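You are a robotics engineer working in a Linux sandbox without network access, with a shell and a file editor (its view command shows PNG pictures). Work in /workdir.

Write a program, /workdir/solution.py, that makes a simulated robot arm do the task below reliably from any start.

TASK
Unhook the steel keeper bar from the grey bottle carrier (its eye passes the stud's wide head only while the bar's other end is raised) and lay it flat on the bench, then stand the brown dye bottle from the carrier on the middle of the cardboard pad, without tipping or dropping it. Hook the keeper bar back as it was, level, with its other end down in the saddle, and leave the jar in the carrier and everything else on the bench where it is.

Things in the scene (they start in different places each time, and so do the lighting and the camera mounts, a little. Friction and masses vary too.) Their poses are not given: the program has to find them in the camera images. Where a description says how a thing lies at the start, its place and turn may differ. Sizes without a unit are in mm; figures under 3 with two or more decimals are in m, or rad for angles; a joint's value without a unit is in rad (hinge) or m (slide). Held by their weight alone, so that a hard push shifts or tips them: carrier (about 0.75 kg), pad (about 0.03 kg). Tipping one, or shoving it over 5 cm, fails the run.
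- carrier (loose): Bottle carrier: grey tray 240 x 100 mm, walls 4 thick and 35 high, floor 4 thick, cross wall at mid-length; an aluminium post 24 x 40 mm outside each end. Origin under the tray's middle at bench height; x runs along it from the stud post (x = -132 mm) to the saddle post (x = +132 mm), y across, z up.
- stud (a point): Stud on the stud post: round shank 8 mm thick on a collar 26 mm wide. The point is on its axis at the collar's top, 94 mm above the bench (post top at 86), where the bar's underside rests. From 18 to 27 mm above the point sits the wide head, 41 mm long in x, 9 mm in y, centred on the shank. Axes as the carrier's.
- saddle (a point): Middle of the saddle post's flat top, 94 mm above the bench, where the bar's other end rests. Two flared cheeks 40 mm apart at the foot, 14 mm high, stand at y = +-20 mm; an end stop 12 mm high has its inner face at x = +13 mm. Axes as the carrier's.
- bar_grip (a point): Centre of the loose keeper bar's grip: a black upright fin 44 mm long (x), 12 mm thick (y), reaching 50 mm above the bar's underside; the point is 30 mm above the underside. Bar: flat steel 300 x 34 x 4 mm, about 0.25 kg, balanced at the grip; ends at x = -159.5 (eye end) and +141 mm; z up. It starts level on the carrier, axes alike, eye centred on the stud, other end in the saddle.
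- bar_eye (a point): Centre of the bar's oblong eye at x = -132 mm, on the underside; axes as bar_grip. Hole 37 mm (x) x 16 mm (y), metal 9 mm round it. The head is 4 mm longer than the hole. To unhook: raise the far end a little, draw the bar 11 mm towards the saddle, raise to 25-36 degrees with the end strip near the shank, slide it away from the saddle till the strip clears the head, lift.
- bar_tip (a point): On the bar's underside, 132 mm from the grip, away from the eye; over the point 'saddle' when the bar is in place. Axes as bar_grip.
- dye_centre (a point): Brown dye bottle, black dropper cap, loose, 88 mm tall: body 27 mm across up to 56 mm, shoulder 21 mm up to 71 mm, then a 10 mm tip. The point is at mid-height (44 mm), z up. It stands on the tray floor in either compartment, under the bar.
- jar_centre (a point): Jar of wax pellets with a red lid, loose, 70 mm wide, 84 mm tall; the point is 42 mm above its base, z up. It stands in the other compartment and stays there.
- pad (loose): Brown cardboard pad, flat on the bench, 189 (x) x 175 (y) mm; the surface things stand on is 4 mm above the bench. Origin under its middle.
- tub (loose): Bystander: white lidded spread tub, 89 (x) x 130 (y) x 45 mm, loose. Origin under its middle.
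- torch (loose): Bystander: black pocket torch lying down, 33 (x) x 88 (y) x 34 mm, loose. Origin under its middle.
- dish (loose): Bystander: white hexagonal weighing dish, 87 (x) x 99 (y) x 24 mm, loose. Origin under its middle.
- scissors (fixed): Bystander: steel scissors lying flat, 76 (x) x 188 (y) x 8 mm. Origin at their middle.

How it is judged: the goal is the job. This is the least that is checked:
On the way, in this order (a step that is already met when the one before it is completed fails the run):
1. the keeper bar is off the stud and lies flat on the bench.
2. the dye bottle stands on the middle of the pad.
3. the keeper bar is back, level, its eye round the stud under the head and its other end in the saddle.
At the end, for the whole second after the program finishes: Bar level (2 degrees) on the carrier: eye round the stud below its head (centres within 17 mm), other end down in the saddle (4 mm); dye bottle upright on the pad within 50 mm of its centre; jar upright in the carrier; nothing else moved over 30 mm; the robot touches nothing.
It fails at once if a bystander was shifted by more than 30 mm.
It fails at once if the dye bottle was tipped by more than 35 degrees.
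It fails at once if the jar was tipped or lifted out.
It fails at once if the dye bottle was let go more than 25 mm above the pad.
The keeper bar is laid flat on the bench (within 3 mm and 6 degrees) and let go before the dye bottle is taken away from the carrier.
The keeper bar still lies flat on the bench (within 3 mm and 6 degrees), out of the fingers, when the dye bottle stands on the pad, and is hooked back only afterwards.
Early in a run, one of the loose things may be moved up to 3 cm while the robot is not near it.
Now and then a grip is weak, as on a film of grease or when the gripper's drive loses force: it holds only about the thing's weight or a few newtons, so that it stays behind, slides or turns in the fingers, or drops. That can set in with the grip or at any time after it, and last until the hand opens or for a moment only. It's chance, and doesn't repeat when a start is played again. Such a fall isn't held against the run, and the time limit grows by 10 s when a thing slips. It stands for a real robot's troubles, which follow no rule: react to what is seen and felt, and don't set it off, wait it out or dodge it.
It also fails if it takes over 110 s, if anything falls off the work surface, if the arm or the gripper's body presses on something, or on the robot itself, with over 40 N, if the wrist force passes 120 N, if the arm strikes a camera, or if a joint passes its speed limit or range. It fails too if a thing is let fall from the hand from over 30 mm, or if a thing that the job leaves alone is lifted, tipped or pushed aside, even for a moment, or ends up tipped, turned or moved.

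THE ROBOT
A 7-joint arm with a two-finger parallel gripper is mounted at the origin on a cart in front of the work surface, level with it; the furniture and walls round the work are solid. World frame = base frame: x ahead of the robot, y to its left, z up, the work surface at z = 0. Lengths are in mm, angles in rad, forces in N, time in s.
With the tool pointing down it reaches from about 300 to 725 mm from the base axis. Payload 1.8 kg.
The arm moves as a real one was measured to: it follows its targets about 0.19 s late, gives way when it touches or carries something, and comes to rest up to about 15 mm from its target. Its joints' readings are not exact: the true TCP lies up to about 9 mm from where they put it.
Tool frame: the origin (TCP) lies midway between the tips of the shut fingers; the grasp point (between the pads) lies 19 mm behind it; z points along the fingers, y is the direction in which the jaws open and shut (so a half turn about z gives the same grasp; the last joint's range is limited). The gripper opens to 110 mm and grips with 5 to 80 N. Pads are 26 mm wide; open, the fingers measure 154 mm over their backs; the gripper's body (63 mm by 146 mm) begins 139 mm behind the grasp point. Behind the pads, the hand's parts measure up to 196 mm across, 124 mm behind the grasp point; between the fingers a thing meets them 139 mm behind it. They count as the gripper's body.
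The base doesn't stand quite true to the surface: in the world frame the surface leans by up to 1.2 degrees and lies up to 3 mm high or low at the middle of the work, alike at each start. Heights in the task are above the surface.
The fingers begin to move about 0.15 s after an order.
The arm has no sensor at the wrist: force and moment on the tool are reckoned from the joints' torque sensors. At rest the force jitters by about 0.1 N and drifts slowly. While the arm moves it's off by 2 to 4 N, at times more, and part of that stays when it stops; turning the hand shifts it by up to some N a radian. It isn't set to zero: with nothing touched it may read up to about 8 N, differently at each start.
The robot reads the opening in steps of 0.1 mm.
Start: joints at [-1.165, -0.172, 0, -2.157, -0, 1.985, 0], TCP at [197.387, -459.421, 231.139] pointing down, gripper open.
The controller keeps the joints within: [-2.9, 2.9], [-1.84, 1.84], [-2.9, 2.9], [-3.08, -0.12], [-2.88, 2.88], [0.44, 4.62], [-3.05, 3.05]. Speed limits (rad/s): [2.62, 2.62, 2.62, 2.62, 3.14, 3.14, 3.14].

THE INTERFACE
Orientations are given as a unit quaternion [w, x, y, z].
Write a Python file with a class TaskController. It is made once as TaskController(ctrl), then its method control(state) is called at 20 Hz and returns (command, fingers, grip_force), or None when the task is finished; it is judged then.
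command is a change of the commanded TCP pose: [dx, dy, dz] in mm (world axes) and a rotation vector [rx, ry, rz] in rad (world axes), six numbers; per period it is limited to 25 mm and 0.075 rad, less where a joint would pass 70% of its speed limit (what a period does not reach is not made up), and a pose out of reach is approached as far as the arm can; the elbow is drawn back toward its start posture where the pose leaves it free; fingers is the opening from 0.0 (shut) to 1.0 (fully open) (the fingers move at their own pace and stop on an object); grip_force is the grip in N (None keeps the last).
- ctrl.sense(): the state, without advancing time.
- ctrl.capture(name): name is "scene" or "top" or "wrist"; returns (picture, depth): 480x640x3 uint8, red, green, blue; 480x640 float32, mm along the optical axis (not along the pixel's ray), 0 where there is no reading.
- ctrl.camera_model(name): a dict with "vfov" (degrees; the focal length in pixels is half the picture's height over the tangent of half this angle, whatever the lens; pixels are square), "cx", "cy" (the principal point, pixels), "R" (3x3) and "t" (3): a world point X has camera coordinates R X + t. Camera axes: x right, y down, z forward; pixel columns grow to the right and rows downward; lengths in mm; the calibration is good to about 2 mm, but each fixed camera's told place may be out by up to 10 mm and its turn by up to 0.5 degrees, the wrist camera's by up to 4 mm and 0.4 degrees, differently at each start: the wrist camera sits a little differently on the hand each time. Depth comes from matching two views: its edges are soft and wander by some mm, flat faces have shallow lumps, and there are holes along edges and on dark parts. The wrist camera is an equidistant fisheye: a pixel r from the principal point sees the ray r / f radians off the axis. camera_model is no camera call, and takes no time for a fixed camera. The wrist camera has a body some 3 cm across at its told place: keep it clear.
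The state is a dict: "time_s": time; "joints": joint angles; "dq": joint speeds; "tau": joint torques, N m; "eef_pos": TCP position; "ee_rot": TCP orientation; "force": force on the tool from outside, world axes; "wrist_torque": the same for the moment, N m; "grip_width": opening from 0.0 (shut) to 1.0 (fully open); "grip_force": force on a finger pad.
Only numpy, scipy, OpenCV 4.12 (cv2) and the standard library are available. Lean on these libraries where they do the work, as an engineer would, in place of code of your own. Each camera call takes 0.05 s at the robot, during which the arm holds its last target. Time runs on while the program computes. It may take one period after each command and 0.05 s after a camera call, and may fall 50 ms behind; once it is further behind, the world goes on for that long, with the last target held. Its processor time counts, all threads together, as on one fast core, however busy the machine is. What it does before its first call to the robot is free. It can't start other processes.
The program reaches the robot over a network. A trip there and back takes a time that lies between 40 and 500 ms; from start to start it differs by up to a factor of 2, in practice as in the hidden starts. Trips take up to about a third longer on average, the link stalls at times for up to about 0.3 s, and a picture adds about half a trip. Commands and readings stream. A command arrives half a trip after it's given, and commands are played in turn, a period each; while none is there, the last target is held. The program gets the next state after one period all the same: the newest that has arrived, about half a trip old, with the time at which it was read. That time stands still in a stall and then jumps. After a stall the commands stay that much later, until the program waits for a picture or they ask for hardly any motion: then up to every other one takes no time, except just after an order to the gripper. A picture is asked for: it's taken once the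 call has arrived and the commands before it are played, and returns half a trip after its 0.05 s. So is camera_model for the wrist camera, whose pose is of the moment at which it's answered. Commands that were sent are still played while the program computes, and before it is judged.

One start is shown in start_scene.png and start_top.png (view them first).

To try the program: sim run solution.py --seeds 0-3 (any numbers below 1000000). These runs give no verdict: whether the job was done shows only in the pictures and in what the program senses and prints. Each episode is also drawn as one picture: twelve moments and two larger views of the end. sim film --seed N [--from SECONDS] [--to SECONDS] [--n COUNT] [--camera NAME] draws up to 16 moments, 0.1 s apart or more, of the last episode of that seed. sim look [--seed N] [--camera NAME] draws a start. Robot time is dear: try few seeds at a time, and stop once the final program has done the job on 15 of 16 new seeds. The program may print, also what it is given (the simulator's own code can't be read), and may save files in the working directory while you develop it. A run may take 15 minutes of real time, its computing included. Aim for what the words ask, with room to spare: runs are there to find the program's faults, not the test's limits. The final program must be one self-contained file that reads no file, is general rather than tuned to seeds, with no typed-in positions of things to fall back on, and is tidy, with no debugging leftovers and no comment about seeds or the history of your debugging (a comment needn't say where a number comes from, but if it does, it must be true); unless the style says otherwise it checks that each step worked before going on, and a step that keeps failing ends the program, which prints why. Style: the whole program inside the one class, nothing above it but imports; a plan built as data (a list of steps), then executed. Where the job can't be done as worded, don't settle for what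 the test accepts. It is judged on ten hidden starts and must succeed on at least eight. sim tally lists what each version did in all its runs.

View /workdir/start_scene.png

View /workdir/start_top.png

```bash
cd /workdir; ls -la; sim --help; sim run --help; sim film --help; sim look --help; nproc; python3 -V
```

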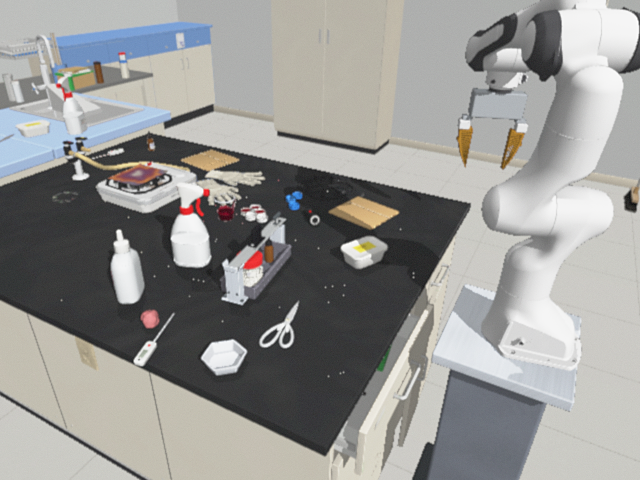

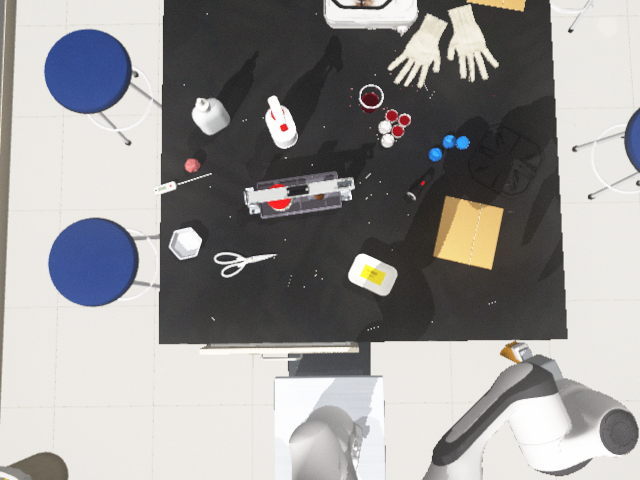

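```text
total 912
drwxr-xr-x  3 agent agent   4096 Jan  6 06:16 .
drwxr-xr-x 23 root  root    4096 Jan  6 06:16 ..
drwxr-xr-x  2 agent agent   4096 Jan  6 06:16 pics
-rw-r--r--  1 agent agent 475912 Jan  1  1970 start_scene.png
-rw-r--r--  1 agent agent 439493 Jan  1  1970 start_top.png
usage: sim [-h] {run,look,film,tally} ...

positional arguments:
  {run,look,film,tally}

options:
  -h, --help            show this help message and exit
usage: sim run [-h] [--seeds SEEDS] [--film] program

positional arguments:
  program

options:
  -h, --help     show this help message and exit
  --seeds SEEDS
  --film
usage: sim film [-h] [--seed SEED] [--from START] [--to STOP] [--n N]
                [--camera CAMERA]

options:
  -h, --help       show this help message and exit
  --seed SEED
  --from START
  --to STOP
  --n N
  --camera CAMERA
usage: sim look [-h] [--seed SEED] [--camera CAMERA]

options:
  -h, --help       show this help message and exit
  --seed SEED
  --camera CAMERA
4
Python 3.13.15
```

```bash
cd /workdir; for s in 0 1 2 3 4 5 6 7; do sim look --seed $s --camera top; done; sim look --seed 0 --camera wrist; ls pics; python3 -c "import matplotlib; print('mpl')"; python3 -m pip list 2>/dev/null; sim tally
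```

```text
picture: /workdir/pics/look_1.png
picture: /workdir/pics/look_2.png
picture: /workdir/pics/look_3.png
picture: /workdir/pics/look_4.png
picture: /workdir/pics/look_5.png
picture: /workdir/pics/look_6.png
picture: /workdir/pics/look_7.png
picture: /workdir/pics/look_8.png
picture: /workdir/pics/look_9.png
look_1.png
look_2.png
look_3.png
look_4.png
look_5.png
look_6.png
look_7.png
look_8.png
look_9.png
no runs yet
Traceback (most recent call last):
  File "<string>", line 1, in <module>
    import matplotlib; print('mpl')
    ^^^^^^^^^^^^^^^^^
ModuleNotFoundError: No module named 'matplotlib'
```

```bash
cd /workdir; python3 -c "
import cv2,numpy as np
ims=[cv2.imread(f'pics/look_{i}.png') for i in range(1,10)]
print([i.shape for i in ims])
cv2.imwrite('m.png',np.vstack([np.hstack(ims[i*3:i*3+3]) for i in range(3)]))"
```

View /workdir/m.png

```text
[(480, 640, 3), (480, 640, 3), (480, 640, 3), (480, 640, 3), (480, 640, 3), (480, 640, 3), (480, 640, 3), (480, 640, 3), (480, 640, 3)]
```

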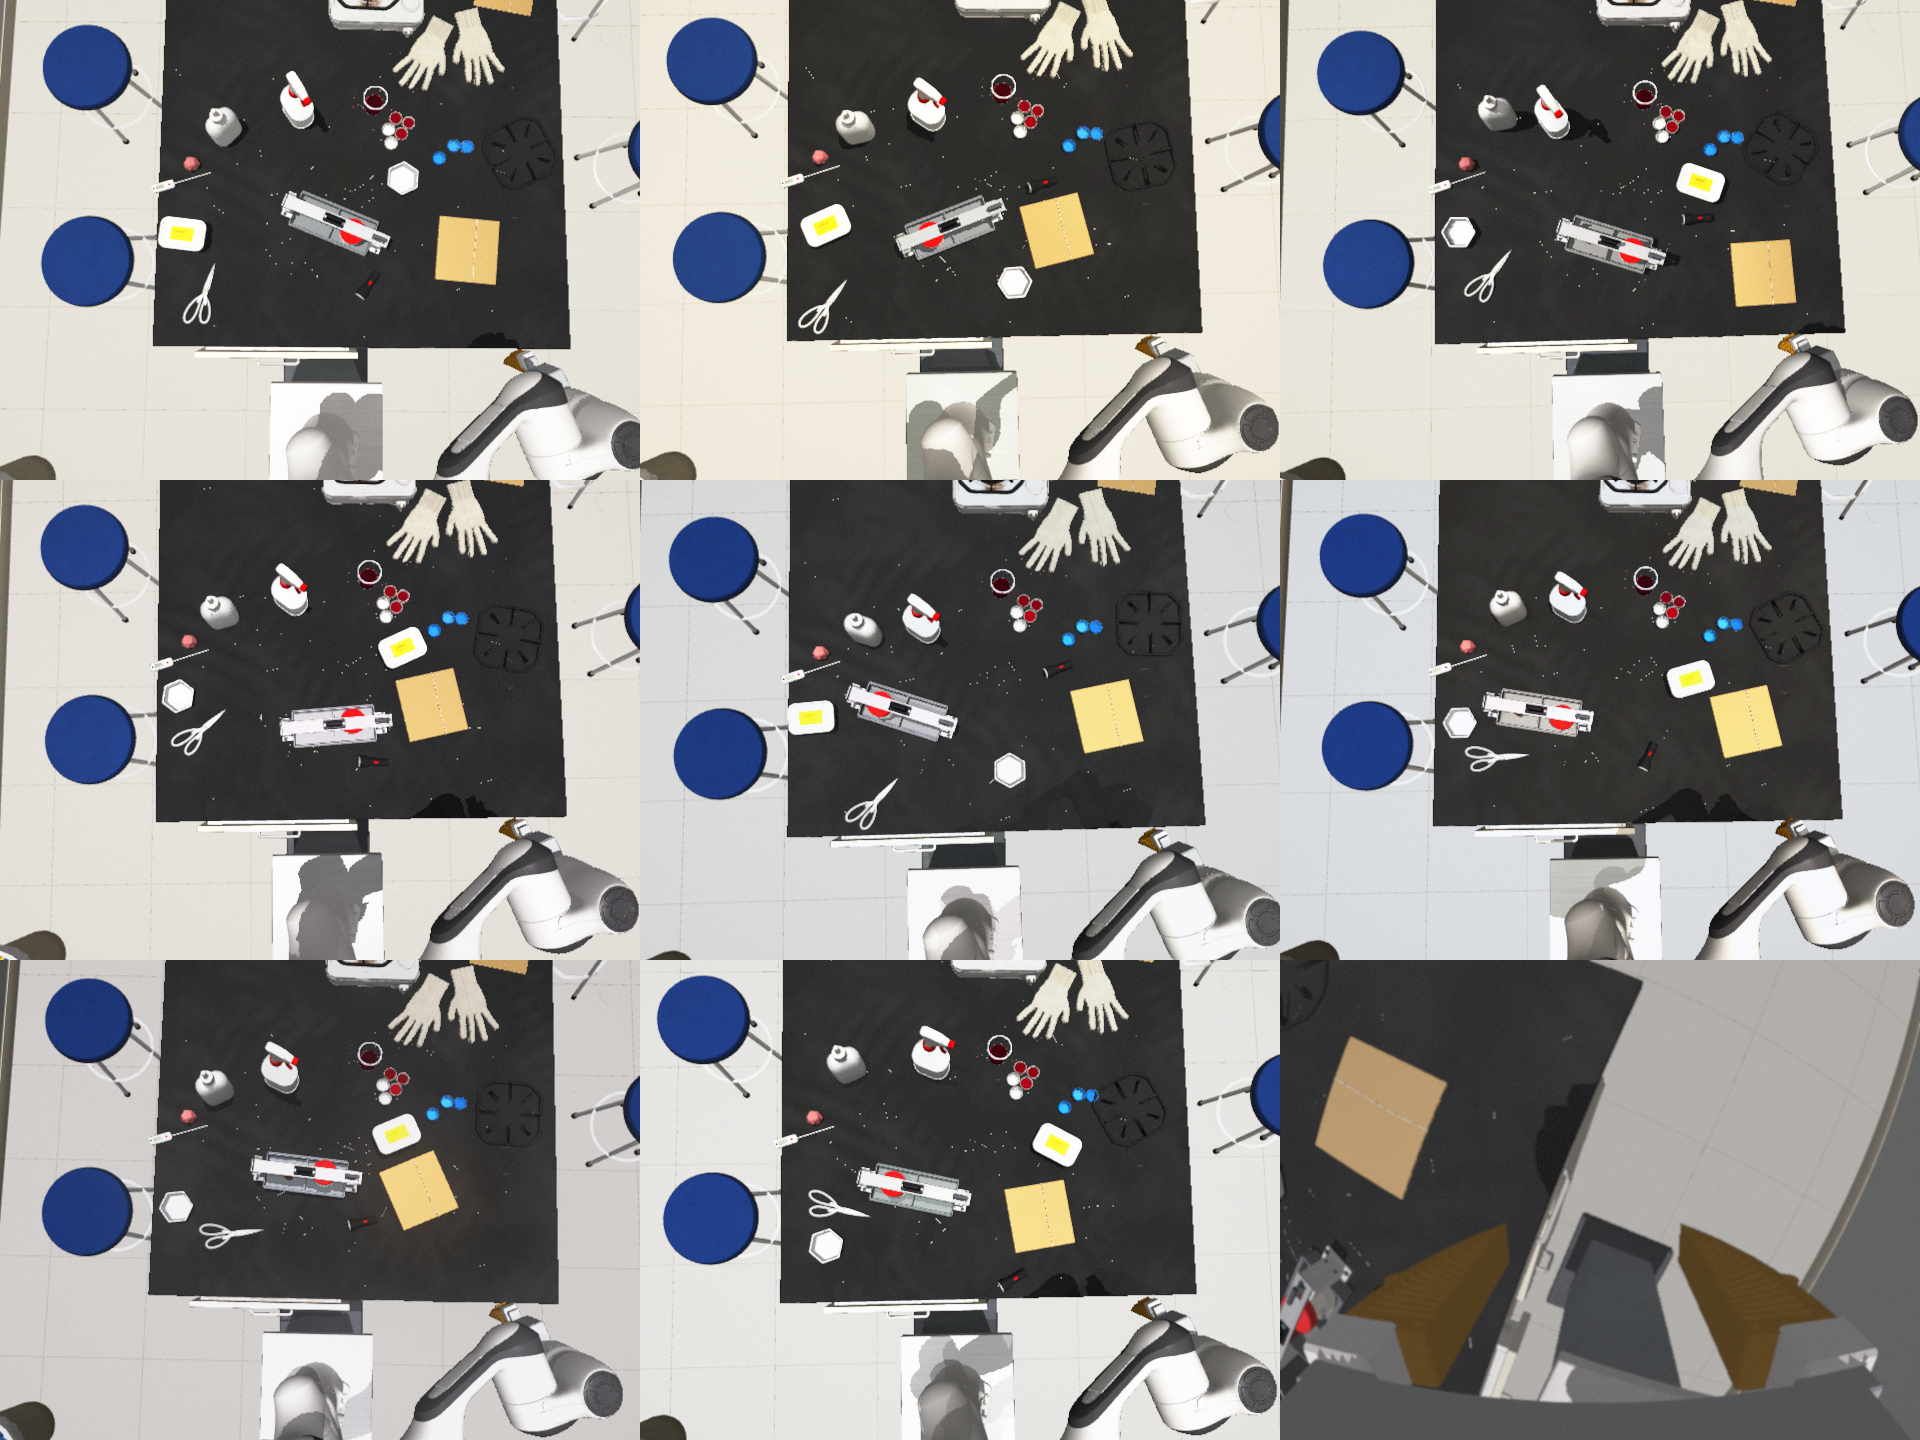

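```bash
cd /workdir; mkdir -p d; cat > cap.py <<'E'
import numpy as np, pickle, glob, time
class TaskController:
    def __init__(s,ctrl):
        s.c=ctrl
    def control(s,st):
        out={'st':st}
        for n in ('top','scene','wrist'):
            out[n]=(*s.c.capture(n),s.c.camera_model(n))
            print(n,s.c.sense()['time_s'],out[n][2])
        print(st)
        pickle.dump(out,open('d/cap%d.pk'%len(glob.glob('d/cap*')),'wb'))
        return None
E
sim run cap.py --seeds 0; sim run cap.py --seeds 1; ls d
```

```text
seed 0: ran (2.31 s)
  peaks (forces smoothed over 0.04 s; joint_speed as a share of its limit): {'wrist_N': 0.06, 'joint_speed': 0.0}
  printed:
    top 0.1917 {'vfov': 52.8059518369903, 'cx': 325.2378502904934, 'cy': 237.8840795014397, 'R': array([[-1.62740023e-04, -9.99945654e-01, -1.04241491e-02],
           [-9.95668758e-01,  1.13117501e-03, -9.29647457e-02],
           [ 9.29714850e-02,  1.03638706e-02, -9.95614832e-01]]), 't': array([   5.80158943,  567.17873424, 1360.0328782 ])}
    scene 0.525 {'vfov': 52.558194192652806, 'cx': 318.5530476741729, 'cy': 235.30596436745714, 'R': array([[-0.90617504, -0.42198086, -0.02790969],
           [-0.20059678,  0.48699055, -0.85005949],
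           [ 0.37230059, -0.7647041 , -0.52594668]]), 't': array([ 463.32744649,  193.59730252, 1167.33883165])}
    wrist 0.9417 {'vfov': 65.70646984690485, 'cx': 325.6469159236627, 'cy': 239.46315343523736, 'R': array([[-0.91844435, -0.39554674, -0.00165559],
           [-0.38377623,  0.89008445,  0.2458973 ],
           [-0.09579026,  0.22647836, -0.96929447]]), 't': array([ -8.89007817, 452.99732987, 583.83592032])}
    {'time_s': 0.0, 'joints': array([-1.16500352e+00, -1.72457530e-01,  2.08584750e-04, -2.15575713e+00,
           -2.56738133e-07,  1.98526373e+00,  1.92710039e-05]), 'dq': array([-2.41011203e-03, -8.54565000e-04, -2.23319866e-03,  9.83290265e-05,
            1.21931298e-03,  3.36187706e-03,  1.68290714e-04]), 'tau': array([ -1.76451292, -28.56752115,  -1.93684069,  27.37945794,
             0.34700966,   3.38324389,   0.10777882]), 'eef_pos': array([ 197.70082795, -459.90512867,  231.9761227 ]), 'ee_rot': array([ 5.55201885e-04,  8.35139862e-01, -5.50036768e-01,  8.10265046e-04]), 'force': array([ 2.10255577,  2.43826406, -3.98184525]), 'wrist_torque': array([ 0.37503256, -0.15707672,  0.10060986]), 'grip_force': 0.0, 'grip_width': 0.9995294117647058}
1 run
seed 1: ran (2.47 s)
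  peaks (forces smoothed over 0.04 s; joint_speed as a share of its limit): {'wrist_N': 0.06, 'joint_speed': 0.0}
  printed:
    top 0.225 {'vfov': 52.8059518369903, 'cx': 325.2378502904934, 'cy': 237.8840795014397, 'R': array([[-0.01912613, -0.99977467, -0.00920838],
           [-0.99744768,  0.01971369, -0.06862582],
           [ 0.06879189,  0.00787233, -0.99759997]]), 't': array([   3.14632337,  528.38675077, 1366.06728877])}
    scene 0.55 {'vfov': 52.558194192652806, 'cx': 318.5530476741729, 'cy': 235.30596436745714, 'R': array([[-0.88810798, -0.45945494, -0.01285957],
           [-0.23284848,  0.47385649, -0.84925945],
           [ 0.39629004, -0.75123976, -0.52781912]]), 't': array([ 513.10463992,  200.93392214, 1161.9922692 ])}
    wrist 1.0833 {'vfov': 65.70646984690485, 'cx': 325.6469159236627, 'cy': 239.46315343523736, 'R': array([[-0.91844438, -0.39554668, -0.00165566],
           [-0.38377619,  0.89008449,  0.24589719],
           [-0.09579014,  0.2264783 , -0.9692945 ]]), 't': array([ -8.89435899, 452.99690109, 583.83595591])}
    {'time_s': 0.0, 'joints': array([-1.16499112e+00, -1.72446163e-01,  1.91287615e-04, -2.15576947e+00,
            3.24696690e-06,  1.98529654e+00, -5.24450105e-06]), 'dq': array([-2.03846058e-03,  8.92966250e-05,  2.61571638e-03,  2.29700080e-03,
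            1.53834109e-03,  1.43271586e-03,  8.96423655e-04]), 'tau': array([  0.55078739, -27.4526585 ,   0.39837419,  24.87326837,
             0.84647019,   2.35462317,  -0.03696885]), 'eef_pos': array([ 197.70186031, -459.91013499,  231.96749584]), 'ee_rot': array([ 5.55134790e-04,  8.35144937e-01, -5.50029054e-01,  8.15753892e-04]), 'force': array([-0.07972894, -3.46727708, -1.05760677]), 'wrist_torque': array([-0.00317618,  0.00554608, -0.03927911]), 'grip_force': 0.0, 'grip_width': 0.9995294117647058}
1 run
cap0.pk
cap1.pk
```

```bash
cd /workdir; cat > v1.py <<'E'
import pickle,numpy as np,cv2
from scipy.spatial.transform import Rotation as Ro
np.set_printoptions(precision=3,suppress=True)
rows=[]
for k in (0,1):
    o=pickle.load(open(f'd/cap{k}.pk','rb'))
    st=o['st'];q=st['ee_rot'];Rt=Ro.from_quat([*q[1:],q[0]]).as_matrix()
    m=o['wrist'][2];C=-m['R'].T@m['t']
    print(Rt.T@(C-st['eef_pos']),'\n',Rt.T@m['R'].T)
    im,d,m=o['top'];f=240/np.tan(np.radians(m['vfov']/2))
    v,u=np.mgrid[:480,:640]
    P=np.stack([(u-m['cx'])/f*d,(v-m['cy'])/f*d,d],-1);W=(P-m['t'])@m['R']
    z=W[...,2];zc=cv2.applyColorMap(np.clip((z+20)*1.6,0,255).astype('u1'),cv2.COLORMAP_TURBO);zc[d==0]=0
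    dw=o['wrist'][1];wc=cv2.applyColorMap(np.clip(dw/3,0,255).astype('u1'),cv2.COLORMAP_TURBO);wc[dw==0]=0
    r=lambda a:cv2.resize(a[80:380,140:580],(704,480),interpolation=cv2.INTER_CUBIC)
    rows.append(np.hstack([r(im[...,::-1]),r(zc),wc]))
cv2.imwrite('m.png',np.vstack(rows))
E
python3 v1.py
```

View /workdir/m.png

```text
[  82.498    9.258 -222.365] 
 [[ 0.001 -0.969 -0.248]
 [ 1.     0.001 -0.001]
 [ 0.002 -0.248  0.969]]
[  82.494    9.261 -222.373] 
 [[ 0.001 -0.969 -0.248]
 [ 1.     0.001 -0.001]
 [ 0.002 -0.248  0.969]]
```

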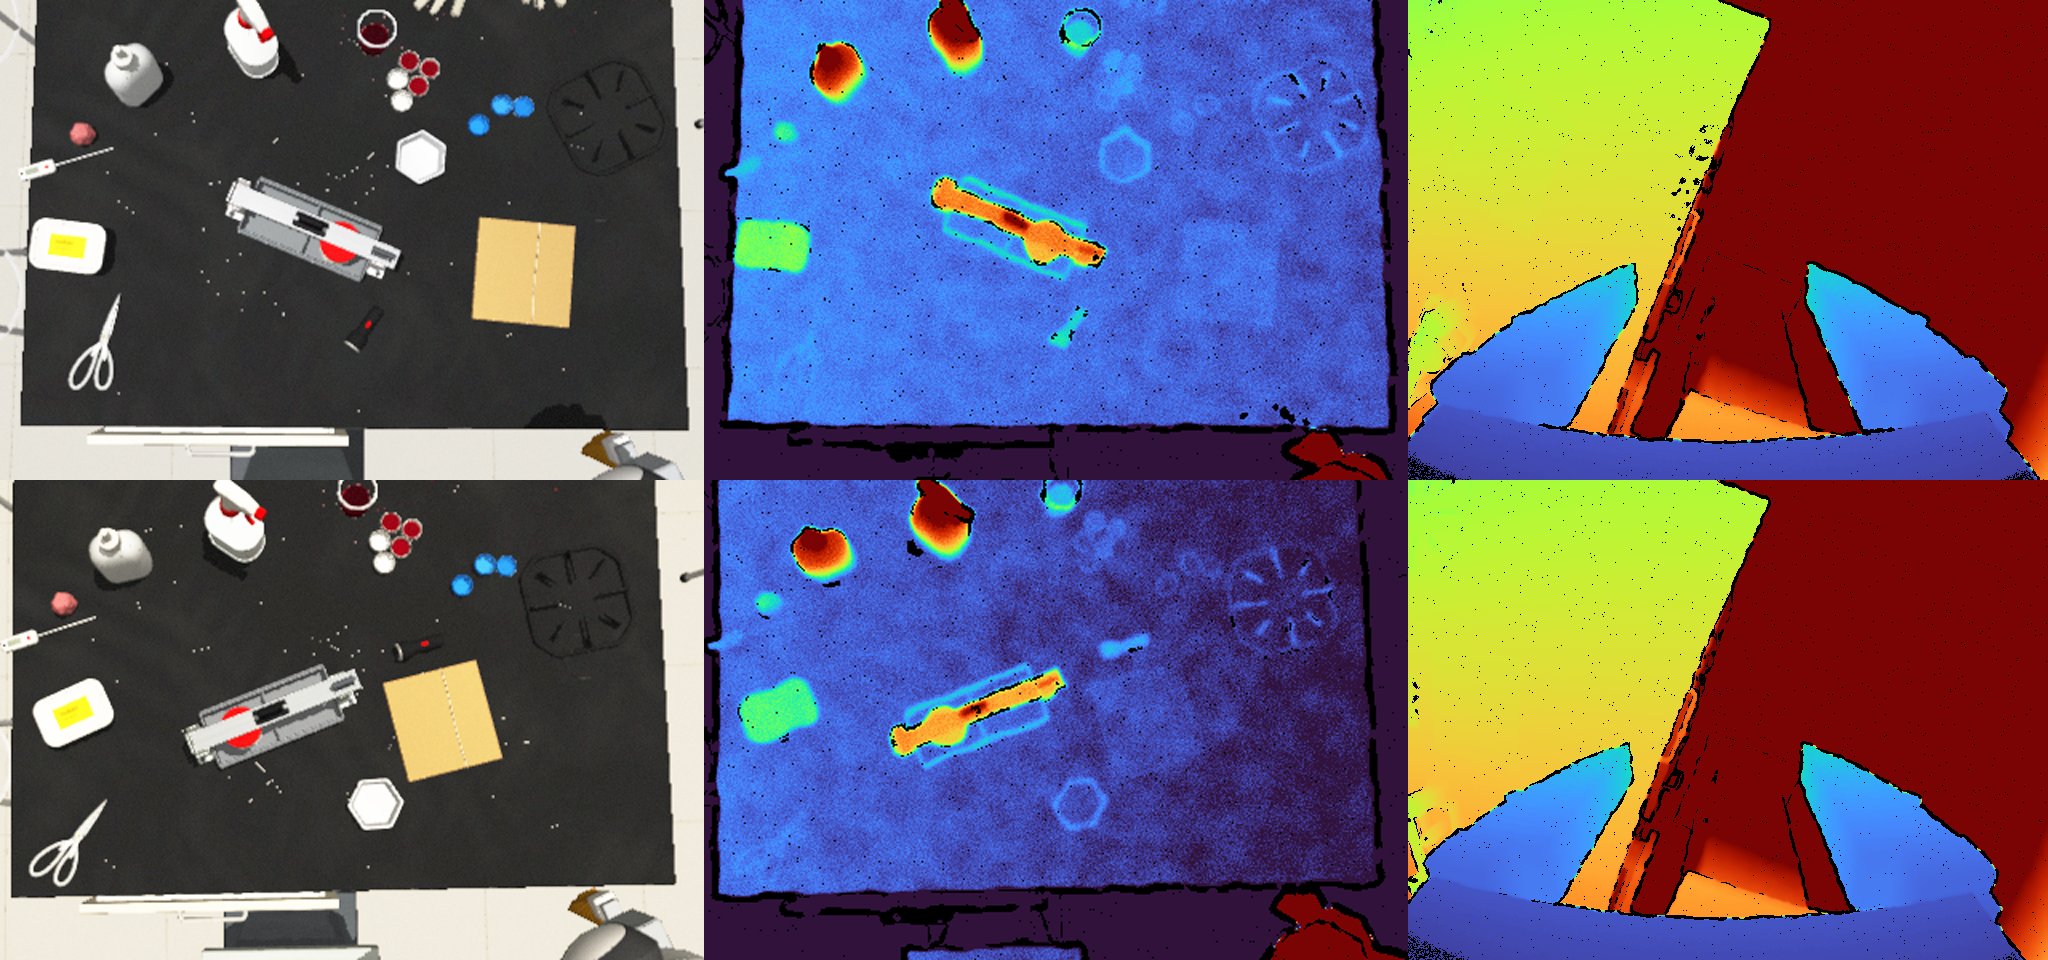

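```bash
cd /workdir; cat > ex1.py <<'E'
import numpy as np, pickle, glob, cv2
from scipy.spatial.transform import Rotation as Ro
class TaskController:
    def __init__(s,ctrl):
        s.c=ctrl; s.g=None; s.log=[]; s.pics=[]; s.f=1.0; s.F=40
    def control(s,st):
        s.st=st
        q=st['ee_rot']; s.R=Ro.from_quat([*q[1:],q[0]]); s.p=np.array(st['eef_pos'])
        if s.g is None:
            s.cp=s.p.copy(); s.cR=s.R; s.g=s.run()
        try: c=next(s.g)
        except StopIteration:
            pickle.dump((s.log,s.pics),open('d/ex%d.pk'%len(glob.glob('d/ex*')),'wb')); return None
        s.log.append((st,s.cp.copy(),s.cR.as_quat()))
        return c,s.f,s.F
    def to(s,p,R):
        c=np.r_[p-s.cp,(R*s.cR.inv()).as_rotvec()]; s.cp=p.copy(); s.cR=R; return c
    def mv(s,p,R,T,w=0):
        p0,R0=s.cp.copy(),s.cR; rv=(R*R0.inv()).as_rotvec(); n=int(T*20)
        for i in range(1,n+1):
            a=i/n; a=a*a*(3-2*a)
            yield s.to(p0+a*(p-p0),Ro.from_rotvec(a*rv)*R0)
        for i in range(int(w*20)): yield np.zeros(6)
    def pic(s,n='wrist'):
        s.pics.append((n,*s.c.capture(n),s.c.camera_model(n),s.c.sense()))
    def fix(s,p,R,n=2):
        for i in range(n):
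            print('err',(p-s.p).round(2),np.degrees((R*s.R.inv()).as_rotvec()).round(2))
            yield from s.mv(s.cp+p-s.p,R*s.R.inv()*s.cR,0.3,0.7)
        print('fin',(p-s.p).round(2),np.degrees((R*s.R.inv()).as_rotvec()).round(2))
    def run(s):
        s.pic('top'); _,im,d,m,_=s.pics[0]
        f=240/np.tan(np.radians(m['vfov']/2)); v,u=np.mgrid[:480,:640]
        W=(np.stack([(u-m['cx'])/f*d,(v-m['cy'])/f*d,d],-1)-m['t'])@m['R']
        k=(d>0)&(W[...,2]>70)&(W[...,2]<160)&(W[...,0]>300)&(W[...,0]<700)&(abs(W[...,1])<400)
        n,l,stt,_=cv2.connectedComponentsWithStats(k.astype('u1'))
        P=W[l==1+np.argmax(stt[1:,4])]; r=cv2.minAreaRect(P[:,:2].astype('f4'))
        c=np.array(r[0]); a=np.linalg.svd(P[:,:2]-P[:,:2].mean(0),full_matrices=False)[2][0]; a*=np.sign(a[1]); c+=a*5
        print(c,a)
        ax=np.r_[a,0]; R=Ro.from_matrix(np.c_[-ax,np.cross([0,0,-1],-ax),[0,0,-1]]); c=np.r_[c,0]; Z=np.array([0,0,1.])
        s.f=0.45
        yield from s.mv(c+Z*260+ax*40,R,2.5,1.0); s.pic()
        yield from s.fix(c+Z*260+ax*40,R,1)
        yield from s.mv(c+Z*170,R,1.2,1.0); s.pic()
        yield from s.fix(c+Z*170,R); s.pic()
        s.f=0
        for dv in (ax,np.cross(Z,ax),Z):
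            p=s.cp.copy()
            yield from s.mv(p+dv*10,s.cR,1.2,0.5)
            yield from s.mv(p,s.cR,1.2,0.5)
        s.pic(); s.f=0.45
        Rt=Ro.from_rotvec(np.cross(ax,Z)*0.55)*R
        yield from s.mv(c+Z*220-ax*20,Rt,2,1); s.pic()
        yield from s.fix(c+Z*220-ax*20,Rt,1)
        yield from s.mv(c+Z*170,R,2,1); s.pic()
        yield from s.fix(c+Z*170,R,1)
        yield from s.mv(s.cp-Z*55,s.cR,1.5,1); s.pic(); s.pic('scene')
E
sim run ex1.py --seeds 0
cat > v2.py <<'E'
import pickle,numpy as np,cv2,sys
log,pics=pickle.load(open(sys.argv[1],'rb'))
o=[p for p in pics if p[0]=='wrist']
def dc(d):
    w=cv2.applyColorMap(np.clip((d-150)*0.8,0,255).astype('u1'),cv2.COLORMAP_TURBO);w[d==0]=0;return w
ims=[p[1][...,::-1] for p in o]+[dc(o[2][2]),dc(o[-1][2])]
while len(ims)%3: ims.append(ims[0]*0)
cv2.imwrite('m.png',np.vstack([np.hstack(ims[i:i+3]) for i in range(0,len(ims),3)]))
E
python3 v2.py d/ex0.pk
```

View /workdir/m.png

```text
seed 0: ran (34.82 s)
  peaks (forces smoothed over 0.04 s; joint_speed as a share of its limit): {'wrist_N': 1.19, 'joint_speed': 0.4}
  printed:
    [611.74818111 -16.63453971] [0.40361571 0.91492861]
    err [-3.05  1.36  3.52] [ 0.09  0.87 -0.39]
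    fin [-0.58  2.81  0.27] [0.71 0.02 0.36]
    err [1.09 3.67 0.62] [ 0.81 -0.99  0.51]
    err [-3.46 -0.08  1.72] [-0.05 -0.12 -0.02]
    fin [ 0.15  0.07 -0.4 ] [ 0.03 -0.   -0.  ]
    err [-8.95  5.74  5.86] [ 1.19 -0.38  0.62]
    fin [ 0.58 -0.16 -0.62] [-0.05 -0.06 -0.02]
    err [-1.51 -3.56  1.56] [-1.05  1.01 -0.47]
    fin [ 0.32 -0.42 -0.17] [-0.06  0.   -0.08]
seed 0 drawn, picture: /workdir/pics/film_3_0.png
1 run
```

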